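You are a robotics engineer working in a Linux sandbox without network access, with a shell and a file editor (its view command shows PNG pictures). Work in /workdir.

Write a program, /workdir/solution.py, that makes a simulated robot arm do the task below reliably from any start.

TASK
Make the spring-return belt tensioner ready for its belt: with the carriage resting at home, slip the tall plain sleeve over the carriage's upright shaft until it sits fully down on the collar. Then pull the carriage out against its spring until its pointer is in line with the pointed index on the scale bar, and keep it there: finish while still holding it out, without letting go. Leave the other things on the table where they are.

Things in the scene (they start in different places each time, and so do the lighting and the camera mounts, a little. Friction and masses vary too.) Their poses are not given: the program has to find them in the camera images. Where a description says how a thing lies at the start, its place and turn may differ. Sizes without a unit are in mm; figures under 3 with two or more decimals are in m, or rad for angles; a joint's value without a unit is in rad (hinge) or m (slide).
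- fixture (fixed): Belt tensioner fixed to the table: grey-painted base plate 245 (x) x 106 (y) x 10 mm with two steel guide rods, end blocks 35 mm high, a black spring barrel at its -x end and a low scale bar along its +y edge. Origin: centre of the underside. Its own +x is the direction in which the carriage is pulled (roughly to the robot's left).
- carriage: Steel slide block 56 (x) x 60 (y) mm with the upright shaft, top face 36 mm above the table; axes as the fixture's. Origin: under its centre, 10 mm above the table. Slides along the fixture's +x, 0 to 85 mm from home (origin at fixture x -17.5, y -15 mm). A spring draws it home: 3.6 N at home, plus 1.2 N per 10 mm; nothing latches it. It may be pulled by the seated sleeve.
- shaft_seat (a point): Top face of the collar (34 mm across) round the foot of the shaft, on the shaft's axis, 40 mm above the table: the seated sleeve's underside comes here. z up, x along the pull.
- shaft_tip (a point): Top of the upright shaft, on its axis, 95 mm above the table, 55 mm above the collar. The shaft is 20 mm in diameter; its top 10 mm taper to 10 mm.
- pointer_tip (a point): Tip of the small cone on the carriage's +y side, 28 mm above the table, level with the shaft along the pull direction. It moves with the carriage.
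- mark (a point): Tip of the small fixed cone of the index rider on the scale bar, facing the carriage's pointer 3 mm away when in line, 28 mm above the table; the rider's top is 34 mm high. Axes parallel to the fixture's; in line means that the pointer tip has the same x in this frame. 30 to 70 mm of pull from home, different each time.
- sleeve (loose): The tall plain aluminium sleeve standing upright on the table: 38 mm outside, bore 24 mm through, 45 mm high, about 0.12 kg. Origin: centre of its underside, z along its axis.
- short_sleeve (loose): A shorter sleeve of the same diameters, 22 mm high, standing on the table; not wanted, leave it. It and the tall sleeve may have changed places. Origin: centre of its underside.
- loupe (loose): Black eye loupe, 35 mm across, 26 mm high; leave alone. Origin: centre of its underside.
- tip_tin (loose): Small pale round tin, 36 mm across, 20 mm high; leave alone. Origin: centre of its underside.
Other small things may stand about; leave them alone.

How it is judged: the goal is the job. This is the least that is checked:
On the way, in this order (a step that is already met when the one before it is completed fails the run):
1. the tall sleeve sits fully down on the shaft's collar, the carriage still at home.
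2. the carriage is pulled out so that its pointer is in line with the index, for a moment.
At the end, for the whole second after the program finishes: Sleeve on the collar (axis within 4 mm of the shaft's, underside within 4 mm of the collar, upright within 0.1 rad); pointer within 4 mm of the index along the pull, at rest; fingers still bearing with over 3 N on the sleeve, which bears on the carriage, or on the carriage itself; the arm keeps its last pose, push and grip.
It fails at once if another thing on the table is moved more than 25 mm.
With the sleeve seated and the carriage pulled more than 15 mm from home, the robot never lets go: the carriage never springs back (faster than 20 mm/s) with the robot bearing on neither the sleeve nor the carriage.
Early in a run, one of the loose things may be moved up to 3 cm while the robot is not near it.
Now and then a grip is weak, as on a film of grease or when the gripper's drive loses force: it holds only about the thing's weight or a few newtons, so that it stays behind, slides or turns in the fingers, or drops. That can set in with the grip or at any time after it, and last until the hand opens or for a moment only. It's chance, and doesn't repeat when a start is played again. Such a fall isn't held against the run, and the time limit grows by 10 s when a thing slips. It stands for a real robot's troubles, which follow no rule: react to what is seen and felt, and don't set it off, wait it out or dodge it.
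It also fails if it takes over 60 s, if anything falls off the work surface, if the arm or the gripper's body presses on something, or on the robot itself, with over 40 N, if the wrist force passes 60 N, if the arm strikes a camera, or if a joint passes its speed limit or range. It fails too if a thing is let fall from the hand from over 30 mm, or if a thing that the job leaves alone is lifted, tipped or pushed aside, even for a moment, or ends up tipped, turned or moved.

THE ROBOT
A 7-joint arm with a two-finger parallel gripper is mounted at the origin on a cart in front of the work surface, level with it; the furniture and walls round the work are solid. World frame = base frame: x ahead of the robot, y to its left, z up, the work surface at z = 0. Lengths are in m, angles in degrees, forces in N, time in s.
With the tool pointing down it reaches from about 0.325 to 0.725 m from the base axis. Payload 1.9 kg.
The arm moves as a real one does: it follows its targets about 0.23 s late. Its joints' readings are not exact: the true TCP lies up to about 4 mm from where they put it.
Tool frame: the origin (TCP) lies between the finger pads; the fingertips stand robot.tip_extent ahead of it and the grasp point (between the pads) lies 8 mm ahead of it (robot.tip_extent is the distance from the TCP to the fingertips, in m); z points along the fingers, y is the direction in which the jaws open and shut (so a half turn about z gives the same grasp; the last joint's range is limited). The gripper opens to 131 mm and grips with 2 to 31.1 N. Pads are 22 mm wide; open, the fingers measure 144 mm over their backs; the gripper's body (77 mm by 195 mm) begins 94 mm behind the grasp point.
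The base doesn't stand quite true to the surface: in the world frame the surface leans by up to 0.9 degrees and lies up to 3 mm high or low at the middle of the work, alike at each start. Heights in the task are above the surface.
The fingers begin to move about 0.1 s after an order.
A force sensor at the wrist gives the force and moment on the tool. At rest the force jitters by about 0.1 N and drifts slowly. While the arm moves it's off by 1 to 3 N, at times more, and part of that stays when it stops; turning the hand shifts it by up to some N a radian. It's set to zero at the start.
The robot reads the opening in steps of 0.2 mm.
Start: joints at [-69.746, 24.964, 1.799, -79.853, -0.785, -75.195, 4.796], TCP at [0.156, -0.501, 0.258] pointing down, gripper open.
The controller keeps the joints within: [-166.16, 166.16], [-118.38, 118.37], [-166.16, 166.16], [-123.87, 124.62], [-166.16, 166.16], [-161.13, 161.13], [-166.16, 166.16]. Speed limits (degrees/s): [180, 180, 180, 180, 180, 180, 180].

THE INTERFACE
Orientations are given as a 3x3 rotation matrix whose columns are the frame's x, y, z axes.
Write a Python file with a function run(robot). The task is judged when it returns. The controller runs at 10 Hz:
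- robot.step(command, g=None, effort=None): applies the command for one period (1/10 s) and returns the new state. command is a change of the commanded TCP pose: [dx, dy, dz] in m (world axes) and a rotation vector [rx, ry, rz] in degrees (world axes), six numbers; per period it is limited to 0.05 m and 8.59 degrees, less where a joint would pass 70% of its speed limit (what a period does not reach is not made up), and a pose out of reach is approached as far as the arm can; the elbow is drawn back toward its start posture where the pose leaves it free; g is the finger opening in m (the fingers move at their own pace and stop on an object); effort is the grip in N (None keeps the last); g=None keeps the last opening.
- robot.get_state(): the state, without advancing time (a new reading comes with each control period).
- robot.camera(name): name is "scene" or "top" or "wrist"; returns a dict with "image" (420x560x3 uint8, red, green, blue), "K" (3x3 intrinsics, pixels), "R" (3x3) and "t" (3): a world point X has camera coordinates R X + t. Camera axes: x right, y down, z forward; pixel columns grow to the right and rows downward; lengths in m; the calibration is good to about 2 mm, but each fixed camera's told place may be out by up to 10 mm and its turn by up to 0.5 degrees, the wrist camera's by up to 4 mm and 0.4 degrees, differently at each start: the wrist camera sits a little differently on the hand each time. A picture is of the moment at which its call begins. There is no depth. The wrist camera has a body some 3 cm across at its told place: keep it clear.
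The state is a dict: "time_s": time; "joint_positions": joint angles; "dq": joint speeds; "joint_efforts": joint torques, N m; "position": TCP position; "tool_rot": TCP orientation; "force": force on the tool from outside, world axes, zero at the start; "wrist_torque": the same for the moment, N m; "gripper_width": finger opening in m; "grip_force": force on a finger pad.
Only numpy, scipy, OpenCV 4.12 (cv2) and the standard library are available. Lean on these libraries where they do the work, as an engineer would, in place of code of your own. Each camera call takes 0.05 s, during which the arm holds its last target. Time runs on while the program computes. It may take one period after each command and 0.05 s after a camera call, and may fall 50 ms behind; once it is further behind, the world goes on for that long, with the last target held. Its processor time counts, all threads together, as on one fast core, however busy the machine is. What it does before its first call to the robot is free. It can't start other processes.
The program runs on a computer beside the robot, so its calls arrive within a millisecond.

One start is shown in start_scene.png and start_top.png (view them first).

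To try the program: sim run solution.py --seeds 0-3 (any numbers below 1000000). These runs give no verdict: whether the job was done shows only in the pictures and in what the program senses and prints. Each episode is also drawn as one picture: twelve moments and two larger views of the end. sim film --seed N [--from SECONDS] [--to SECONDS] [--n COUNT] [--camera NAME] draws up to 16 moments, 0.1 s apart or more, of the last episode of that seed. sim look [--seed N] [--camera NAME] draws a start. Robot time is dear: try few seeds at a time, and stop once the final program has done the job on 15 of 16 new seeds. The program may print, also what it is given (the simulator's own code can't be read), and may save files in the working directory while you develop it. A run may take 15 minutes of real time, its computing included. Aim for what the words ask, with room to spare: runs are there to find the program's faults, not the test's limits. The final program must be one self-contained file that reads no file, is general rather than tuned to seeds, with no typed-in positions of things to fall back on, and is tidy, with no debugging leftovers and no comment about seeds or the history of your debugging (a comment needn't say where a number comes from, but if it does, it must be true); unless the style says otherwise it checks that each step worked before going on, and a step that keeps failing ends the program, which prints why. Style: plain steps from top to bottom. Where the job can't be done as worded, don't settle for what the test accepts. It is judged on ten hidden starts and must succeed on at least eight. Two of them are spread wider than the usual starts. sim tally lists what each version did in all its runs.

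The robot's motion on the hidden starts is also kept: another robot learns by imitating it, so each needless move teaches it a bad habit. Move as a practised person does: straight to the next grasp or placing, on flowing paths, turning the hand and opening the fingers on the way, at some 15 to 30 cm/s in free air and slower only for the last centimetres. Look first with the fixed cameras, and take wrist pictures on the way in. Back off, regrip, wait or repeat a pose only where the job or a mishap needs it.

View /workdir/start_scene.png

View /workdir/start_top.png

```bash
cd /workdir; ls -la; sim --help; sim run --help; sim look --help; sim film --help; nproc; python3 -V
```

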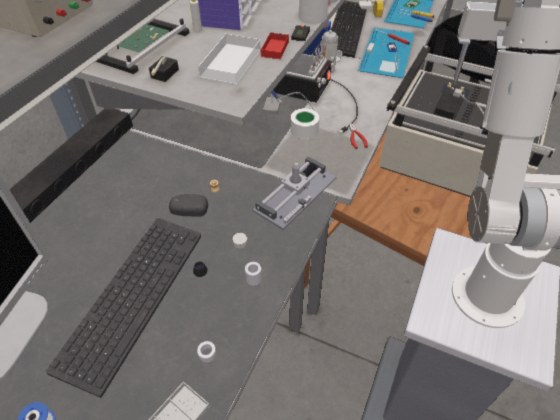

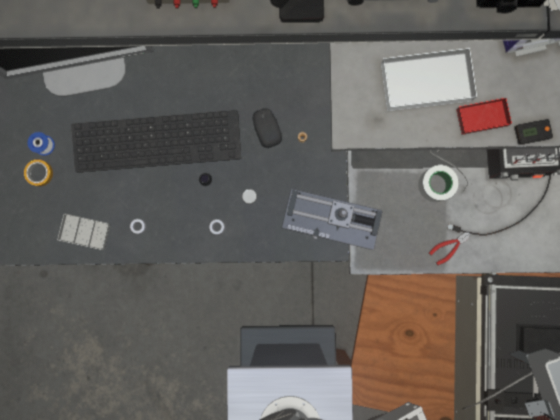

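```text
total 596
drwxr-xr-x  3 agent agent   4096 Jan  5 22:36 .
drwxr-xr-x 23 root  root    4096 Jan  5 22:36 ..
drwxr-xr-x  2 agent agent   4096 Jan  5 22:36 pics
-rw-r--r--  1 agent agent 336715 Jan  1  1970 start_scene.png
-rw-r--r--  1 agent agent 255694 Jan  1  1970 start_top.png
usage: sim [-h] {run,look,film,tally} ...

positional arguments:
  {run,look,film,tally}

options:
  -h, --help            show this help message and exit
usage: sim run [-h] [--seeds SEEDS] [--film] program

positional arguments:
  program

options:
  -h, --help     show this help message and exit
  --seeds SEEDS
  --film
usage: sim look [-h] [--seed SEED] [--camera CAMERA]

options:
  -h, --help       show this help message and exit
  --seed SEED
  --camera CAMERA
usage: sim film [-h] [--seed SEED] [--from START] [--to STOP] [--n N]
                [--camera CAMERA]

options:
  -h, --help       show this help message and exit
  --seed SEED
  --from START
  --to STOP
  --n N
  --camera CAMERA
4
Python 3.13.15
```

```bash
cd /workdir; for s in 0 1 2 3 4 5; do sim look --seed $s; done; sim look --seed 0 --camera wrist; ls -la pics; sim tally
```

```text
picture: /workdir/pics/look_1.png
picture: /workdir/pics/look_2.png
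picture: /workdir/pics/look_3.png
picture: /workdir/pics/look_4.png
picture: /workdir/pics/look_5.png
picture: /workdir/pics/look_6.png
picture: /workdir/pics/look_7.png
total 2320
drwxr-xr-x 2 agent agent   4096 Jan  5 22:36 .
drwxr-xr-x 3 agent agent   4096 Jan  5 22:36 ..
-rw-r--r-- 1 agent agent 323723 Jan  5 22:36 look_1.png
-rw-r--r-- 1 agent agent 337462 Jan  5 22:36 look_2.png
-rw-r--r-- 1 agent agent 338655 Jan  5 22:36 look_3.png
-rw-r--r-- 1 agent agent 339903 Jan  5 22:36 look_4.png
-rw-r--r-- 1 agent agent 337900 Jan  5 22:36 look_5.png
-rw-r--r-- 1 agent agent 346172 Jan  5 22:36 look_6.png
-rw-r--r-- 1 agent agent 328494 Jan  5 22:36 look_7.png
no runs yet
```

```bash
cd /workdir; for s in 0 1 2 3 4 5; do sim look --seed $s --camera top; done; python3 -c "
import cv2,numpy as np
for n,o in (('a',1),('b',8)):
    im=[cv2.imread(f'pics/look_{i+o}.png') for i in range(6)]
    print(im[0].shape)
    cv2.imwrite(f'/tmp/{n}.png',np.vstack([np.hstack(im[:3]),np.hstack(im[3:])]))
"
```

View /tmp/a.png

View /tmp/b.png

View /workdir/pics/look_7.png

```text
picture: /workdir/pics/look_8.png
picture: /workdir/pics/look_9.png
picture: /workdir/pics/look_10.png
picture: /workdir/pics/look_11.png
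picture: /workdir/pics/look_12.png
picture: /workdir/pics/look_13.png
(420, 560, 3)
(420, 560, 3)
```

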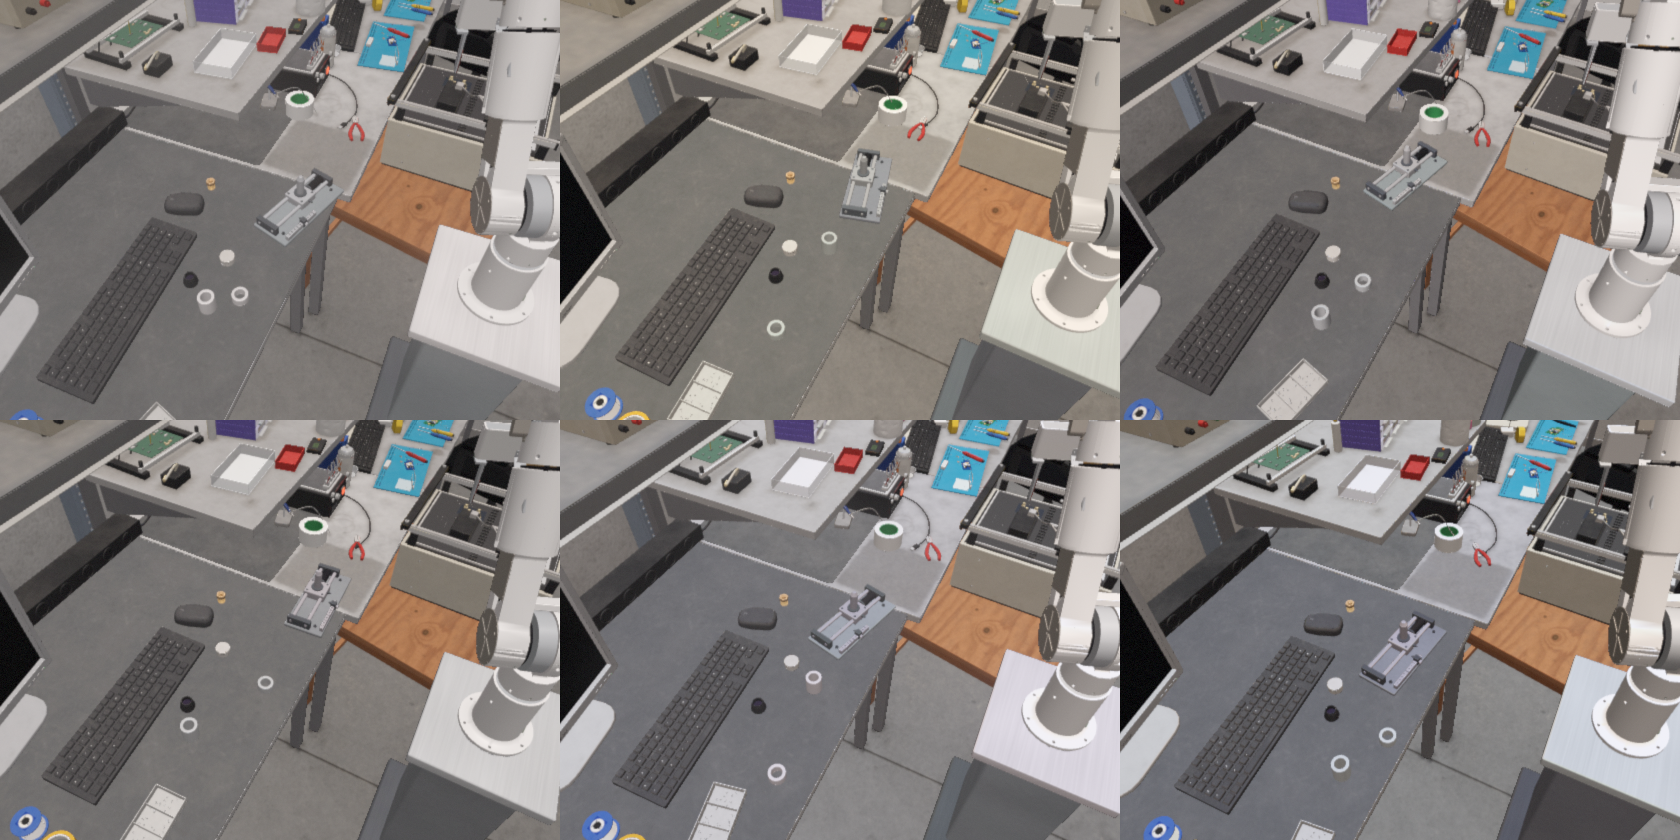

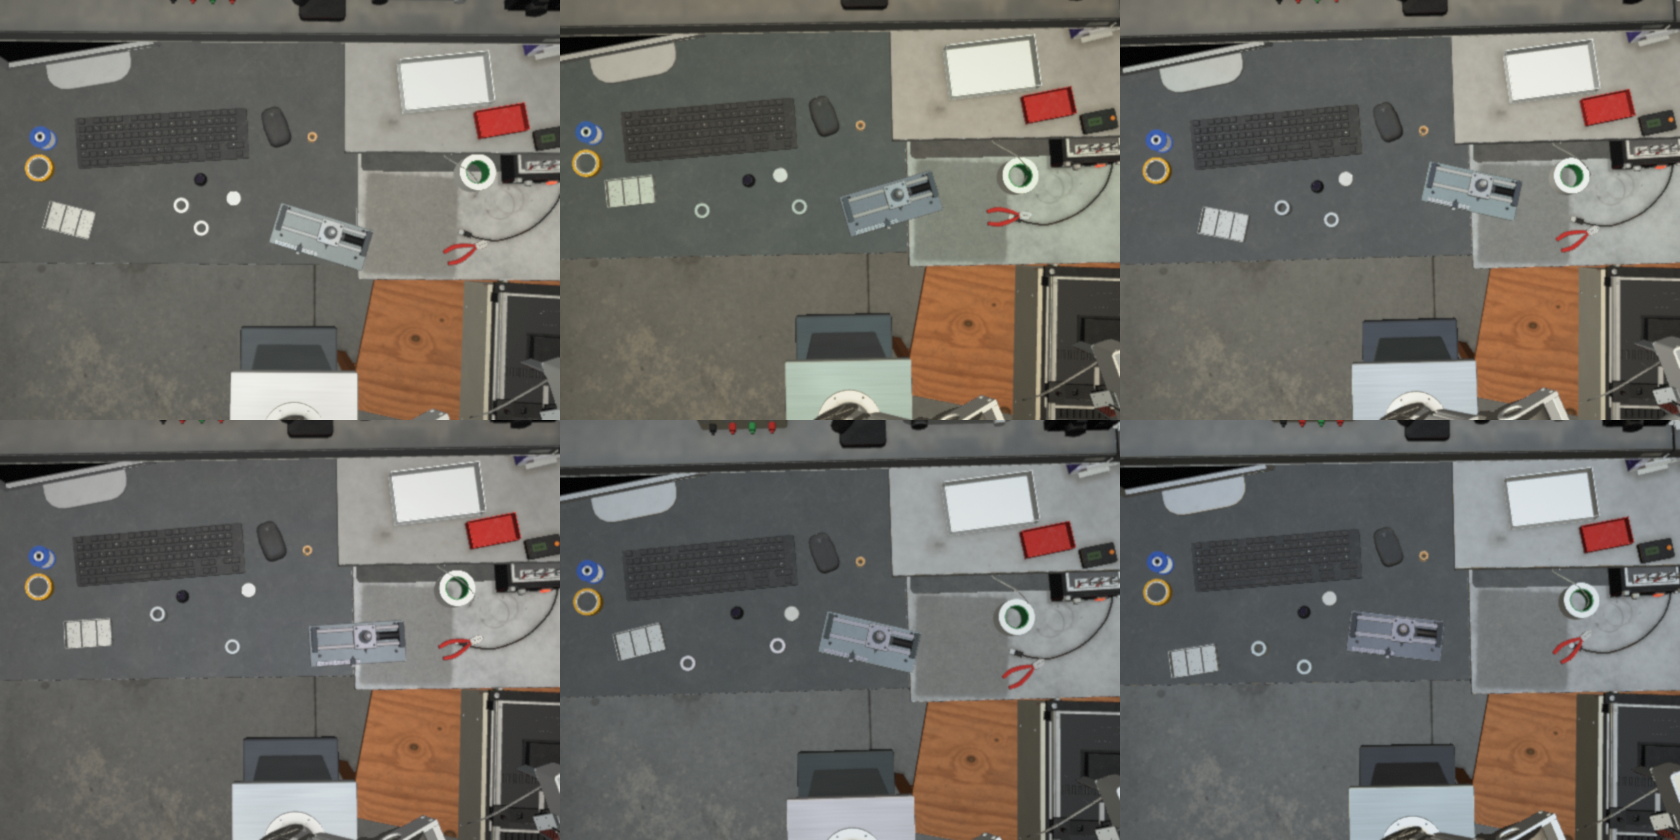

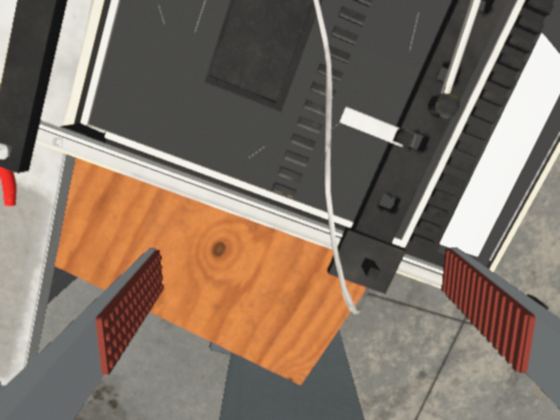

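```bash
cd /workdir; mkdir -p dev data; cat > dev/cap0.py <<'E'
import numpy as np, pickle, time, os
def run(robot):
    s=robot.get_state(); c={n:robot.camera(n) for n in ('scene','top','wrist')}
    np.set_printoptions(precision=4,suppress=True)
    print(robot.tip_extent, s)
    for n,k in c.items(): print(n,k['K'],k['R'],-np.array(k['R']).T@k['t'])
    k=c['wrist'];Rt=np.array(s['tool_rot'])
    print('cam in tool',Rt.T@(-np.array(k['R']).T@k['t']-s['position']),Rt.T@np.array(k['R']).T)
    pickle.dump((s,c),open('/workdir/data/start_%d.pkl'%time.time_ns(),'wb'))
E
sim run dev/cap0.py --seeds 0; ls data pics
```

```text
seed 0: ran (1.45 s)
  peaks (forces smoothed over 0.04 s; joint_speed as a share of its limit): {'wrist_N': 0.19, 'joint_speed': 0.0}
  printed:
    0.019 {'time_s': 0.0, 'joint_positions': array([-69.7396,  25.4929,   1.8856, -80.2119,  -0.6779, -75.1988,
             4.7973]), 'dq': array([-0.0902, -0.5894, -0.224 ,  0.2725, -0.1251,  0.1795,  0.035 ]), 'joint_efforts': array([ -0.2424, -24.5789,  -1.7499,   8.756 ,  -0.6415,  -0.0116,
             0.0222]), 'position': array([ 0.1563, -0.4982,  0.2504]), 'tool_rot': array([[ 0.2982, -0.9545, -0.0033],
           [-0.9544, -0.2982,  0.0154],
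           [-0.0157, -0.0015, -0.9999]]), 'force': array([0., 0., 0.]), 'wrist_torque': array([-0.0016, -0.001 , -0.0024]), 'grip_force': 0.0, 'gripper_width': 0.13122399999999998}
    scene [[465.9202   0.     277.5844]
     [  0.     465.9202 204.7186]
     [  0.       0.       1.    ]] [[-0.9131 -0.4068 -0.0267]
     [-0.2838  0.6813 -0.6747]
     [ 0.2927 -0.6085 -0.7376]] [0.1805 0.6906 0.9056]
    top [[546.9411   0.     278.6354]
     [  0.     546.9411 214.2862]
     [  0.       0.       1.    ]] [[-0.0002 -1.      0.0067]
     [-0.9972 -0.0003 -0.0749]
     [ 0.0749 -0.0067 -0.9972]] [0.4468 0.0507 1.3982]
    wrist [[401.4819   0.     279.5668]
     [  0.     401.4819 208.259 ]
     [  0.       0.       1.    ]] [[-0.9544 -0.2984 -0.0015]
     [-0.289   0.9232  0.2533]
     [-0.0742  0.2422 -0.9674]] [ 0.1865 -0.5653  0.4076]
    cam in tool [ 0.0705 -0.0091 -0.1583] [[ 0.0002 -0.9713 -0.238 ]
     [ 1.      0.0002  0.    ]
     [ 0.     -0.238   0.9713]]
1 run
data:
start_1799188612874332622.pkl

pics:
look_1.png
look_10.png
look_11.png
look_12.png
look_13.png
look_2.png
look_3.png
look_4.png
look_5.png
look_6.png
look_7.png
look_8.png
look_9.png
```

```bash
cd /workdir; cat > dev/t.py <<'E'
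import pickle,glob,numpy as np,cv2
s,c=pickle.load(open(glob.glob('data/start*')[0],'rb'))
def bp(k,uv,z):
    R=np.array(k['R']);C=-R.T@k['t'];d=R.T@np.linalg.solve(k['K'],[*uv,1]);return C+d*(z-C[2])/d[2]
for uv,z in (((331,232),.06),((181,205),.045),((201,228),.022),((280,204),.01),((372,232),.01),((270,241),.01),((361,270),.01),((184,246),.02),((338,193),.06),((362,186),.06),((477,172),.05),((100,263),0),((245,160),0)): print(uv,bp(c['top'],uv,z).round(4))
a=cv2.resize(c['top']['image'][160:290,160:390,::-1],None,fx=6,fy=6,interpolation=cv2.INTER_CUBIC)
b=cv2.resize(c['scene']['image'][160:330,140:370,::-1],None,fx=6,fy=6,interpolation=cv2.INTER_CUBIC)
cv2.imwrite('/tmp/a.png',np.vstack([a,b]))
E
python3 dev/t.py
```

View /tmp/a.png

```text
(331, 232) [ 0.5038 -0.0864  0.06  ]
(181, 205) [0.5714 0.284  0.045 ]
(201, 228) [0.5155 0.2369 0.022 ]
(280, 204) [0.5773 0.038  0.01  ]
(372, 232) [ 0.5059 -0.1959  0.01  ]
(270, 241) [0.4831 0.0634 0.01  ]
(361, 270) [ 0.4098 -0.1668  0.01  ]
(184, 246) [0.4703 0.2794 0.02  ]
(338, 193) [ 0.5999 -0.1044  0.06  ]
(362, 186) [ 0.6173 -0.1638  0.06  ]
(477, 172) [ 0.6539 -0.4527  0.05  ]
(100, 263) [0.4275 0.4954 0.    ]
(245, 160) [0.6923 0.1282 0.    ]
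```

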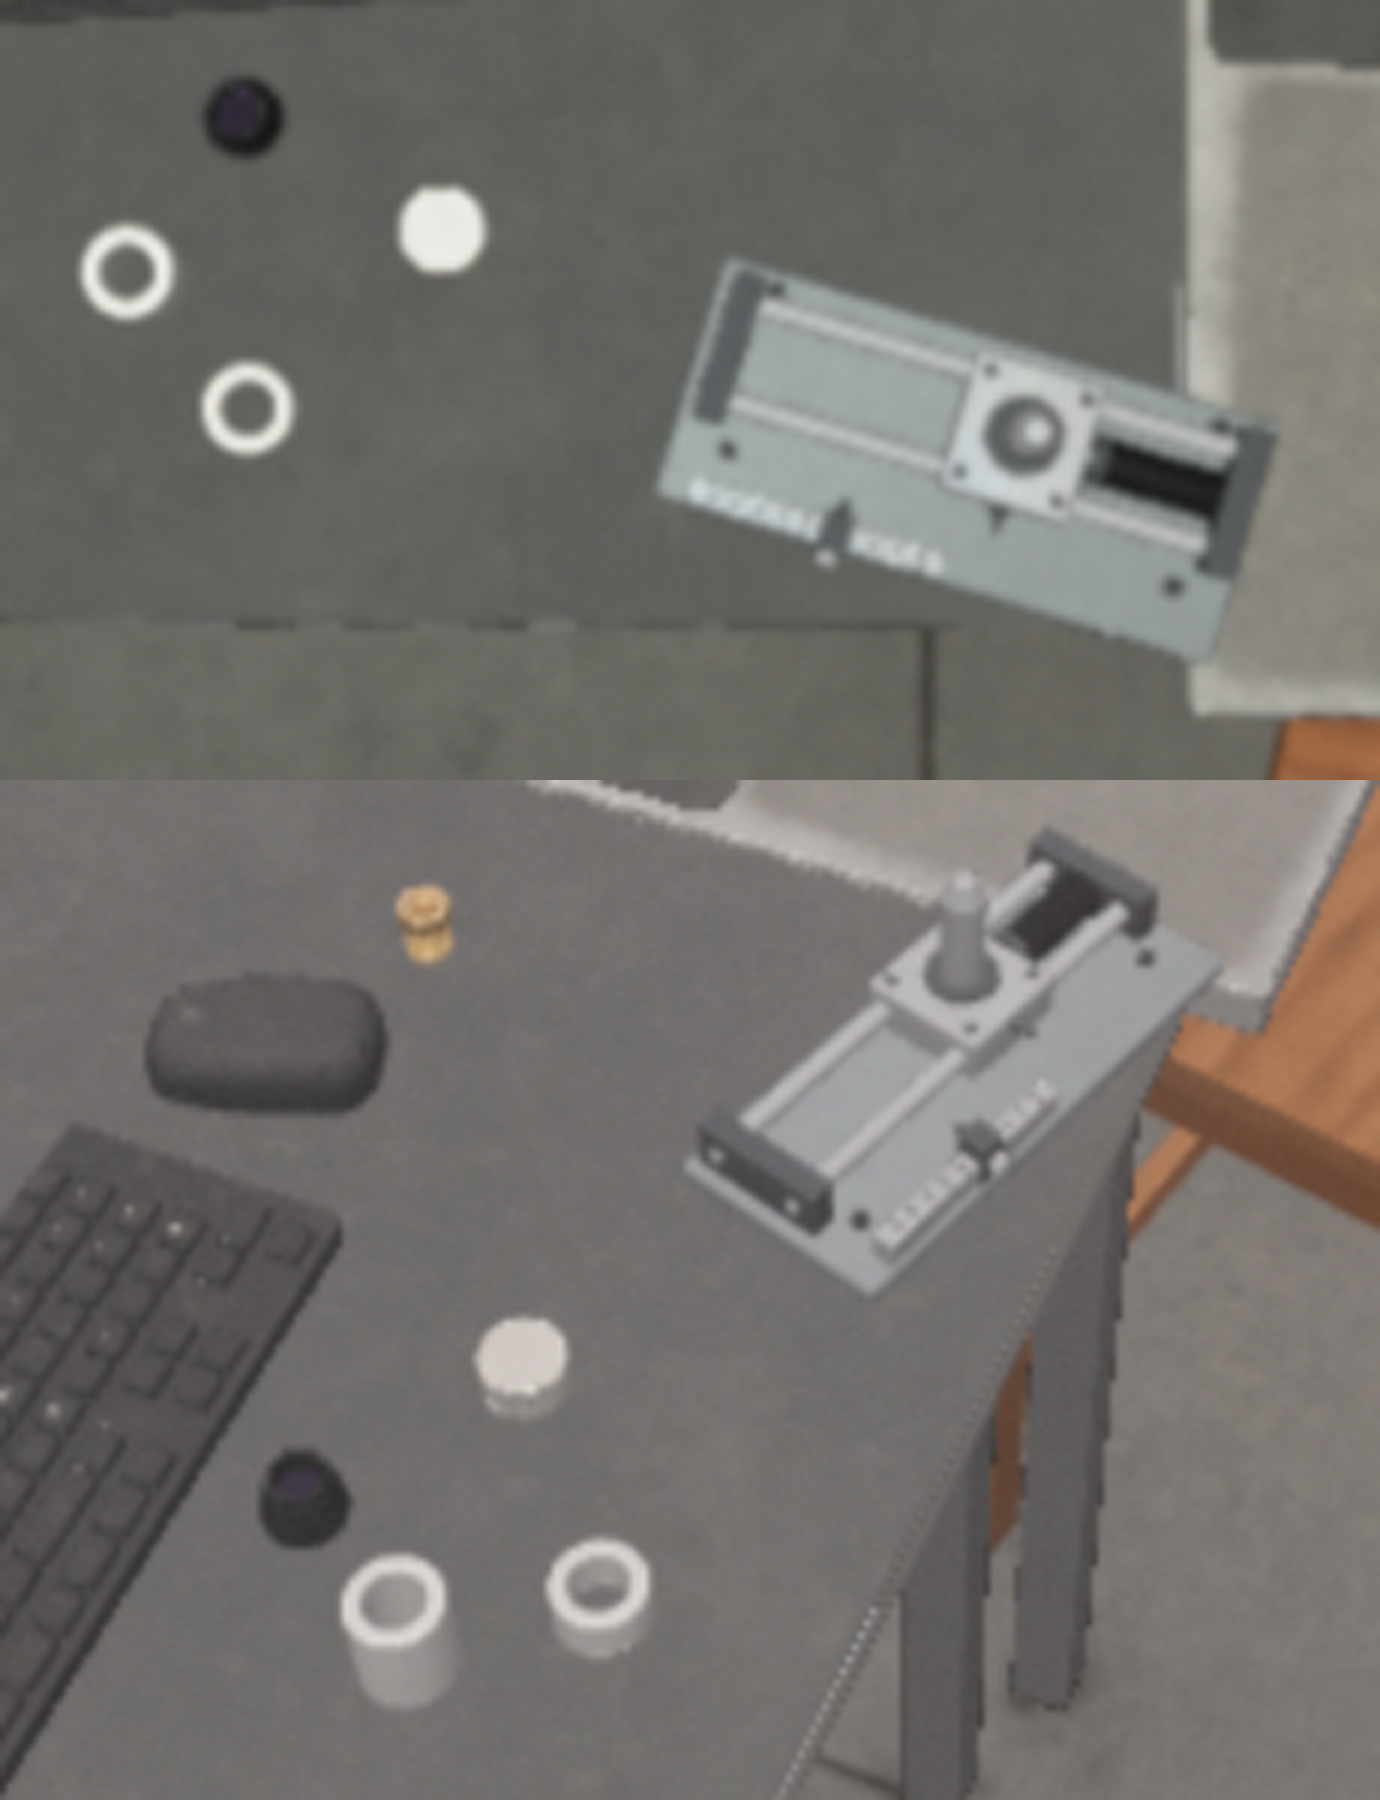

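```bash
cd /workdir; cat > dev/cap1.py <<'E'
import numpy as np, pickle
from scipy.spatial.transform import Rotation as Ro
def hand(yaw,tilt):
    return Ro.from_euler('z',yaw,degrees=True).as_matrix()@Ro.from_euler('y',-tilt,degrees=True).as_matrix()@np.diag([1.,-1,-1])
def run(robot):
    s=robot.get_state(); P=np.array(s['position']);R=np.array(s['tool_rot']);log=[];pics=[]
    def go(p,r,T,g=None,hold=5,snap=False):
        nonlocal P,R
        n=int(T*10);p0=P.copy();rv=Ro.from_matrix(r@R.T).as_rotvec(degrees=True);a0=0
        for i in range(1,n+hold+1):
            u=min(1,i/n);a=u*u*(3-2*u)
            s=robot.step(np.r_[(np.array(p)-p0)*(a-a0),rv*(a-a0)],g);a0=a
            log.append((p0+(np.array(p)-p0)*a,s))
            if snap and i%3==0: pics.append(('mv',robot.get_state(),robot.camera('wrist'),robot.get_state()))
        P=np.array(p);R=r
        pics.append(('st',robot.get_state(),robot.camera('wrist'),robot.get_state()))
        print(s['time_s'],(s['position']-P).round(4),Ro.from_matrix(s['tool_rot']@R.T).as_rotvec(degrees=True).round(2),s['joint_positions'].round(0),s['force'].round(1))
    go([.50,-.086,.16],hand(-17,24),2.5,.08,snap=True)
    go([.50,-.086,.13],hand(-17,24),.6,.12)
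    go([.50,-.02,.13],hand(-17,24),.8)
    go([.50,-.06,.13],hand(-17,0),1)
    go([.50,-.06,.13],hand(60,20),1.5)
    go([.571,.284,.11],hand(0,24),2,.08,snap=True)
    go([.571,.284,.085],hand(0,24),.6,.038)
    go([.44,.1,.07],hand(0,24),1.5,.038)
    pickle.dump((log,pics),open('/workdir/data/cap1.pkl','wb'))
E
sim run dev/cap1.py --seeds 0; python3 -c "
import pickle,cv2,numpy as np
log,pics=pickle.load(open('data/cap1.pkl','rb'))
for i,p in enumerate(pics):
    s=p[1];k=p[2];Rt=s['tool_rot']
    print(i,p[0],s['time_s'],p[3]['time_s'],(Rt.T@(-k['R'].T@k['t']-s['position'])).round(4),k.keys())
im=[p[2]['image'][...,::-1] for p in pics if p[0]=='st']+[pics[5][2]['image'][...,::-1]]
cv2.imwrite('/tmp/a.png',np.vstack([np.hstack(im[i:i+3]) for i in (0,3,6)]))
for c,s in log[:35]: print(s['time_s'],c.round(4),s['position'].round(4),s['force'].round(1))
"
```

View /tmp/a.png

```text
seed 0: ran (17.1 s)
  peaks (forces smoothed over 0.04 s; joint_speed as a share of its limit): {'wrist_N': 0.77, 'joint_speed': 0.54}
  printed:
    3.45 [-0.0005 -0.0033  0.0072] [-0.31 -0.83 -0.12] [  -4.   15.    2. -120.  -18.  -23.   31.] [-0.8 -0.3 -0.4]
    4.65 [-0.0005 -0.003   0.0072] [-0.31 -0.84 -0.09] [   3.   20.   -6. -120.  -15.  -17.   28.] [-0.6 -0.1 -0.4]
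    6.0 [-0.0003 -0.0035  0.0071] [-0.3  -0.85 -0.12] [  21.   22.  -16. -118.  -13.  -18.   37.] [-0.4 -0.2 -0.2]
    7.55 [-0.0003 -0.0027  0.007 ] [-0.37 -0.91 -0.04] [ -3.  29.  -0. -95.  -0. -55.  15.] [-0.7 -0.2  0.1]
    9.6 [-0.0004 -0.0034  0.0072] [ 0.71 -0.48 -0.22] [ -30.   24.   19. -103.   17.  -48.  -83.] [-0.8 -1.4 -0.1]
    12.55 [-0.0003 -0.0028  0.007 ] [-0.06 -0.89 -0.06] [ 52.  43. -25. -89.   4. -30.  34.] [-0.8 -0.3  0. ]
    13.7 [-0.0005 -0.0032  0.0065] [-0.11 -0.85 -0.09] [ 51.  44. -22. -91.   0. -26.  38.] [-0.9 -0.4 -0.3]
    15.75 [ 0.0005 -0.0023  0.0083] [ 0.06 -1.03 -0.06] [  45.   30.  -26. -124.   21.   -6.    4.] [-0.4 -0.5 -0.5]
seed 0 drawn, picture: /workdir/pics/film_2_0.png
1 run
0 mv 0.3 0.35 [ 0.0705 -0.0091 -0.1582] dict_keys(['image', 'K', 'R', 't'])
1 mv 0.65 0.7 [ 0.0705 -0.0091 -0.1582] dict_keys(['image', 'K', 'R', 't'])
2 mv 1.0 1.05 [ 0.0705 -0.0091 -0.1582] dict_keys(['image', 'K', 'R', 't'])
3 mv 1.35 1.4 [ 0.0705 -0.0091 -0.1582] dict_keys(['image', 'K', 'R', 't'])
4 mv 1.7 1.75 [ 0.0705 -0.0091 -0.1582] dict_keys(['image', 'K', 'R', 't'])
5 mv 2.05 2.1 [ 0.0705 -0.0091 -0.1582] dict_keys(['image', 'K', 'R', 't'])
6 mv 2.4 2.45 [ 0.0705 -0.0091 -0.1582] dict_keys(['image', 'K', 'R', 't'])
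7 mv 2.75 2.8 [ 0.0705 -0.0091 -0.1582] dict_keys(['image', 'K', 'R', 't'])
8 mv 3.1 3.15 [ 0.0705 -0.0091 -0.1582] dict_keys(['image', 'K', 'R', 't'])
9 mv 3.45 3.5 [ 0.0705 -0.0091 -0.1582] dict_keys(['image', 'K', 'R', 't'])
10 st 3.5 3.55 [ 0.0705 -0.0091 -0.1582] dict_keys(['image', 'K', 'R', 't'])
11 st 4.65 4.7 [ 0.0705 -0.0091 -0.1582] dict_keys(['image', 'K', 'R', 't'])
12 st 6.0 6.05 [ 0.0705 -0.0091 -0.1582] dict_keys(['image', 'K', 'R', 't'])
13 st 7.55 7.6 [ 0.0705 -0.0091 -0.1582] dict_keys(['image', 'K', 'R', 't'])
14 st 9.6 9.65 [ 0.0705 -0.0091 -0.1582] dict_keys(['image', 'K', 'R', 't'])
15 mv 9.95 10.0 [ 0.0705 -0.0091 -0.1582] dict_keys(['image', 'K', 'R', 't'])
16 mv 10.3 10.35 [ 0.0705 -0.0091 -0.1582] dict_keys(['image', 'K', 'R', 't'])
17 mv 10.65 10.7 [ 0.0705 -0.0091 -0.1582] dict_keys(['image', 'K', 'R', 't'])
18 mv 11.0 11.05 [ 0.0705 -0.0091 -0.1582] dict_keys(['image', 'K', 'R', 't'])
19 mv 11.35 11.4 [ 0.0705 -0.0091 -0.1582] dict_keys(['image', 'K', 'R', 't'])
20 mv 11.7 11.75 [ 0.0705 -0.0091 -0.1582] dict_keys(['image', 'K', 'R', 't'])
21 mv 12.05 12.1 [ 0.0705 -0.0091 -0.1582] dict_keys(['image', 'K', 'R', 't'])
22 mv 12.4 12.45 [ 0.0705 -0.0091 -0.1582] dict_keys(['image', 'K', 'R', 't'])
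23 st 12.55 12.6 [ 0.0705 -0.0091 -0.1582] dict_keys(['image', 'K', 'R', 't'])
24 st 13.7 13.75 [ 0.0705 -0.0091 -0.1582] dict_keys(['image', 'K', 'R', 't'])
25 st 15.75 15.8 [ 0.0705 -0.0091 -0.1582] dict_keys(['image', 'K', 'R', 't'])
0.1 [ 0.1579 -0.4963  0.25  ] [ 0.1563 -0.4983  0.2504] [-0.1 -0.2  0.1]
0.2 [ 0.1626 -0.4908  0.2488] [ 0.1565 -0.4984  0.251 ] [-0.7  0.  -0.3]
0.3 [ 0.17   -0.4819  0.2468] [ 0.1584 -0.497   0.2531] [-0.5 -0.3  0.3]
0.45 [ 0.1799 -0.47    0.2442] [ 0.1655 -0.4896  0.2539] [ 0.4 -0.1  0.6]
0.55 [ 0.1921 -0.4554  0.241 ] [ 0.1705 -0.4832  0.2529] [-0.7 -0.3 -0.7]
0.65 [ 0.2062 -0.4384  0.2373] [ 0.1794 -0.4729  0.251 ] [-0.6  0.5  0.3]
0.8 [ 0.2221 -0.4194  0.2331] [ 0.1963 -0.4535  0.2475] [-0.3  0.4  0.1]
0.9 [ 0.2394 -0.3986  0.2286] [ 0.2062 -0.4409  0.2444] [-1.1 -0.7 -0.2]
1.0 [ 0.2579 -0.3764  0.2237] [ 0.2208 -0.4243  0.241 ] [-0.1  0.  -0.6]
1.15 [ 0.2773 -0.3531  0.2186] [ 0.2444 -0.3966  0.2357] [0.6 0.4 0. ]
1.25 [ 0.2974 -0.329   0.2133] [ 0.2577 -0.3801  0.2317] [-1.1 -0.2 -0.1]
1.35 [ 0.3179 -0.3045  0.2079] [ 0.2754 -0.3597  0.2273] [-0.9  0.5 -1.2]
1.5 [ 0.3385 -0.2798  0.2025] [ 0.3025 -0.3273  0.2207] [ 0.1  1.2 -0.1]
1.6 [ 0.3589 -0.2552  0.1971] [ 0.3175 -0.3092  0.2164] [-0.8  0.7 -0. ]
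1.7 [ 0.379  -0.2311  0.1918] [ 0.3359 -0.2876  0.2117] [-0.6 -0.2 -0.3]
1.85 [ 0.3984 -0.2078  0.1867] [ 0.3628 -0.2549  0.2047] [ 0.3  0.5 -0.7]
1.95 [ 0.4169 -0.1856  0.1818] [ 0.3779 -0.237   0.2006] [ 0.4 -0.2 -0.6]
2.05 [ 0.4343 -0.1649  0.1773] [ 0.3951 -0.2169  0.1968] [ 0.4 -0.1 -0. ]
2.2 [ 0.4501 -0.1458  0.1731] [ 0.4193 -0.1873  0.1904] [-1.5  0.  -0.2]
2.3 [ 0.4643 -0.1289  0.1694] [ 0.4328 -0.1711  0.1869] [-0.8  0.8  0.3]
2.4 [ 0.4764 -0.1143  0.1662] [ 0.4468 -0.1544  0.1833] [-0.7 -0.1 -0.8]
2.55 [ 0.4863 -0.1024  0.1636] [ 0.4653 -0.1314  0.1783] [-0.7  0.1 -0.5]
2.65 [ 0.4938 -0.0935  0.1616] [ 0.4742 -0.12    0.1756] [-0.3 -0.2 -0.2]
2.75 [ 0.4984 -0.0879  0.1604] [ 0.4823 -0.1093  0.1729] [-0.5  0.4 -1. ]
2.9 [ 0.5   -0.086  0.16 ] [ 0.492  -0.0972  0.1702] [-0.3 -0.3 -0.2]
3.0 [ 0.5   -0.086  0.16 ] [ 0.4957 -0.0932  0.1689] [-0.9 -0.9 -0.3]
3.1 [ 0.5   -0.086  0.16 ] [ 0.4978 -0.091   0.168 ] [-0.4  0.3 -0.3]
3.25 [ 0.5   -0.086  0.16 ] [ 0.499  -0.0898  0.1674] [-0.6 -0.4 -0.2]
3.35 [ 0.5   -0.086  0.16 ] [ 0.4994 -0.0895  0.1673] [-0.8 -0.4 -0. ]
3.45 [ 0.5   -0.086  0.16 ] [ 0.4995 -0.0893  0.1672] [-0.8 -0.3 -0.4]
3.65 [ 0.5    -0.086   0.1578] [ 0.4997 -0.0891  0.1671] [-1.  -0.2 -0.3]
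3.75 [ 0.5    -0.086   0.1522] [ 0.4998 -0.0891  0.1664] [-0.8 -0.2 -0.5]
3.85 [ 0.5   -0.086  0.145] [ 0.5003 -0.0891  0.164 ] [-0.8 -0.4 -0.1]
3.95 [ 0.5    -0.086   0.1378] [ 0.5006 -0.089   0.1594] [-0.8  0.1 -0.4]
4.05 [ 0.5    -0.086   0.1322] [ 0.5001 -0.089   0.1527] [-0.7 -0.2 -0.4]
```

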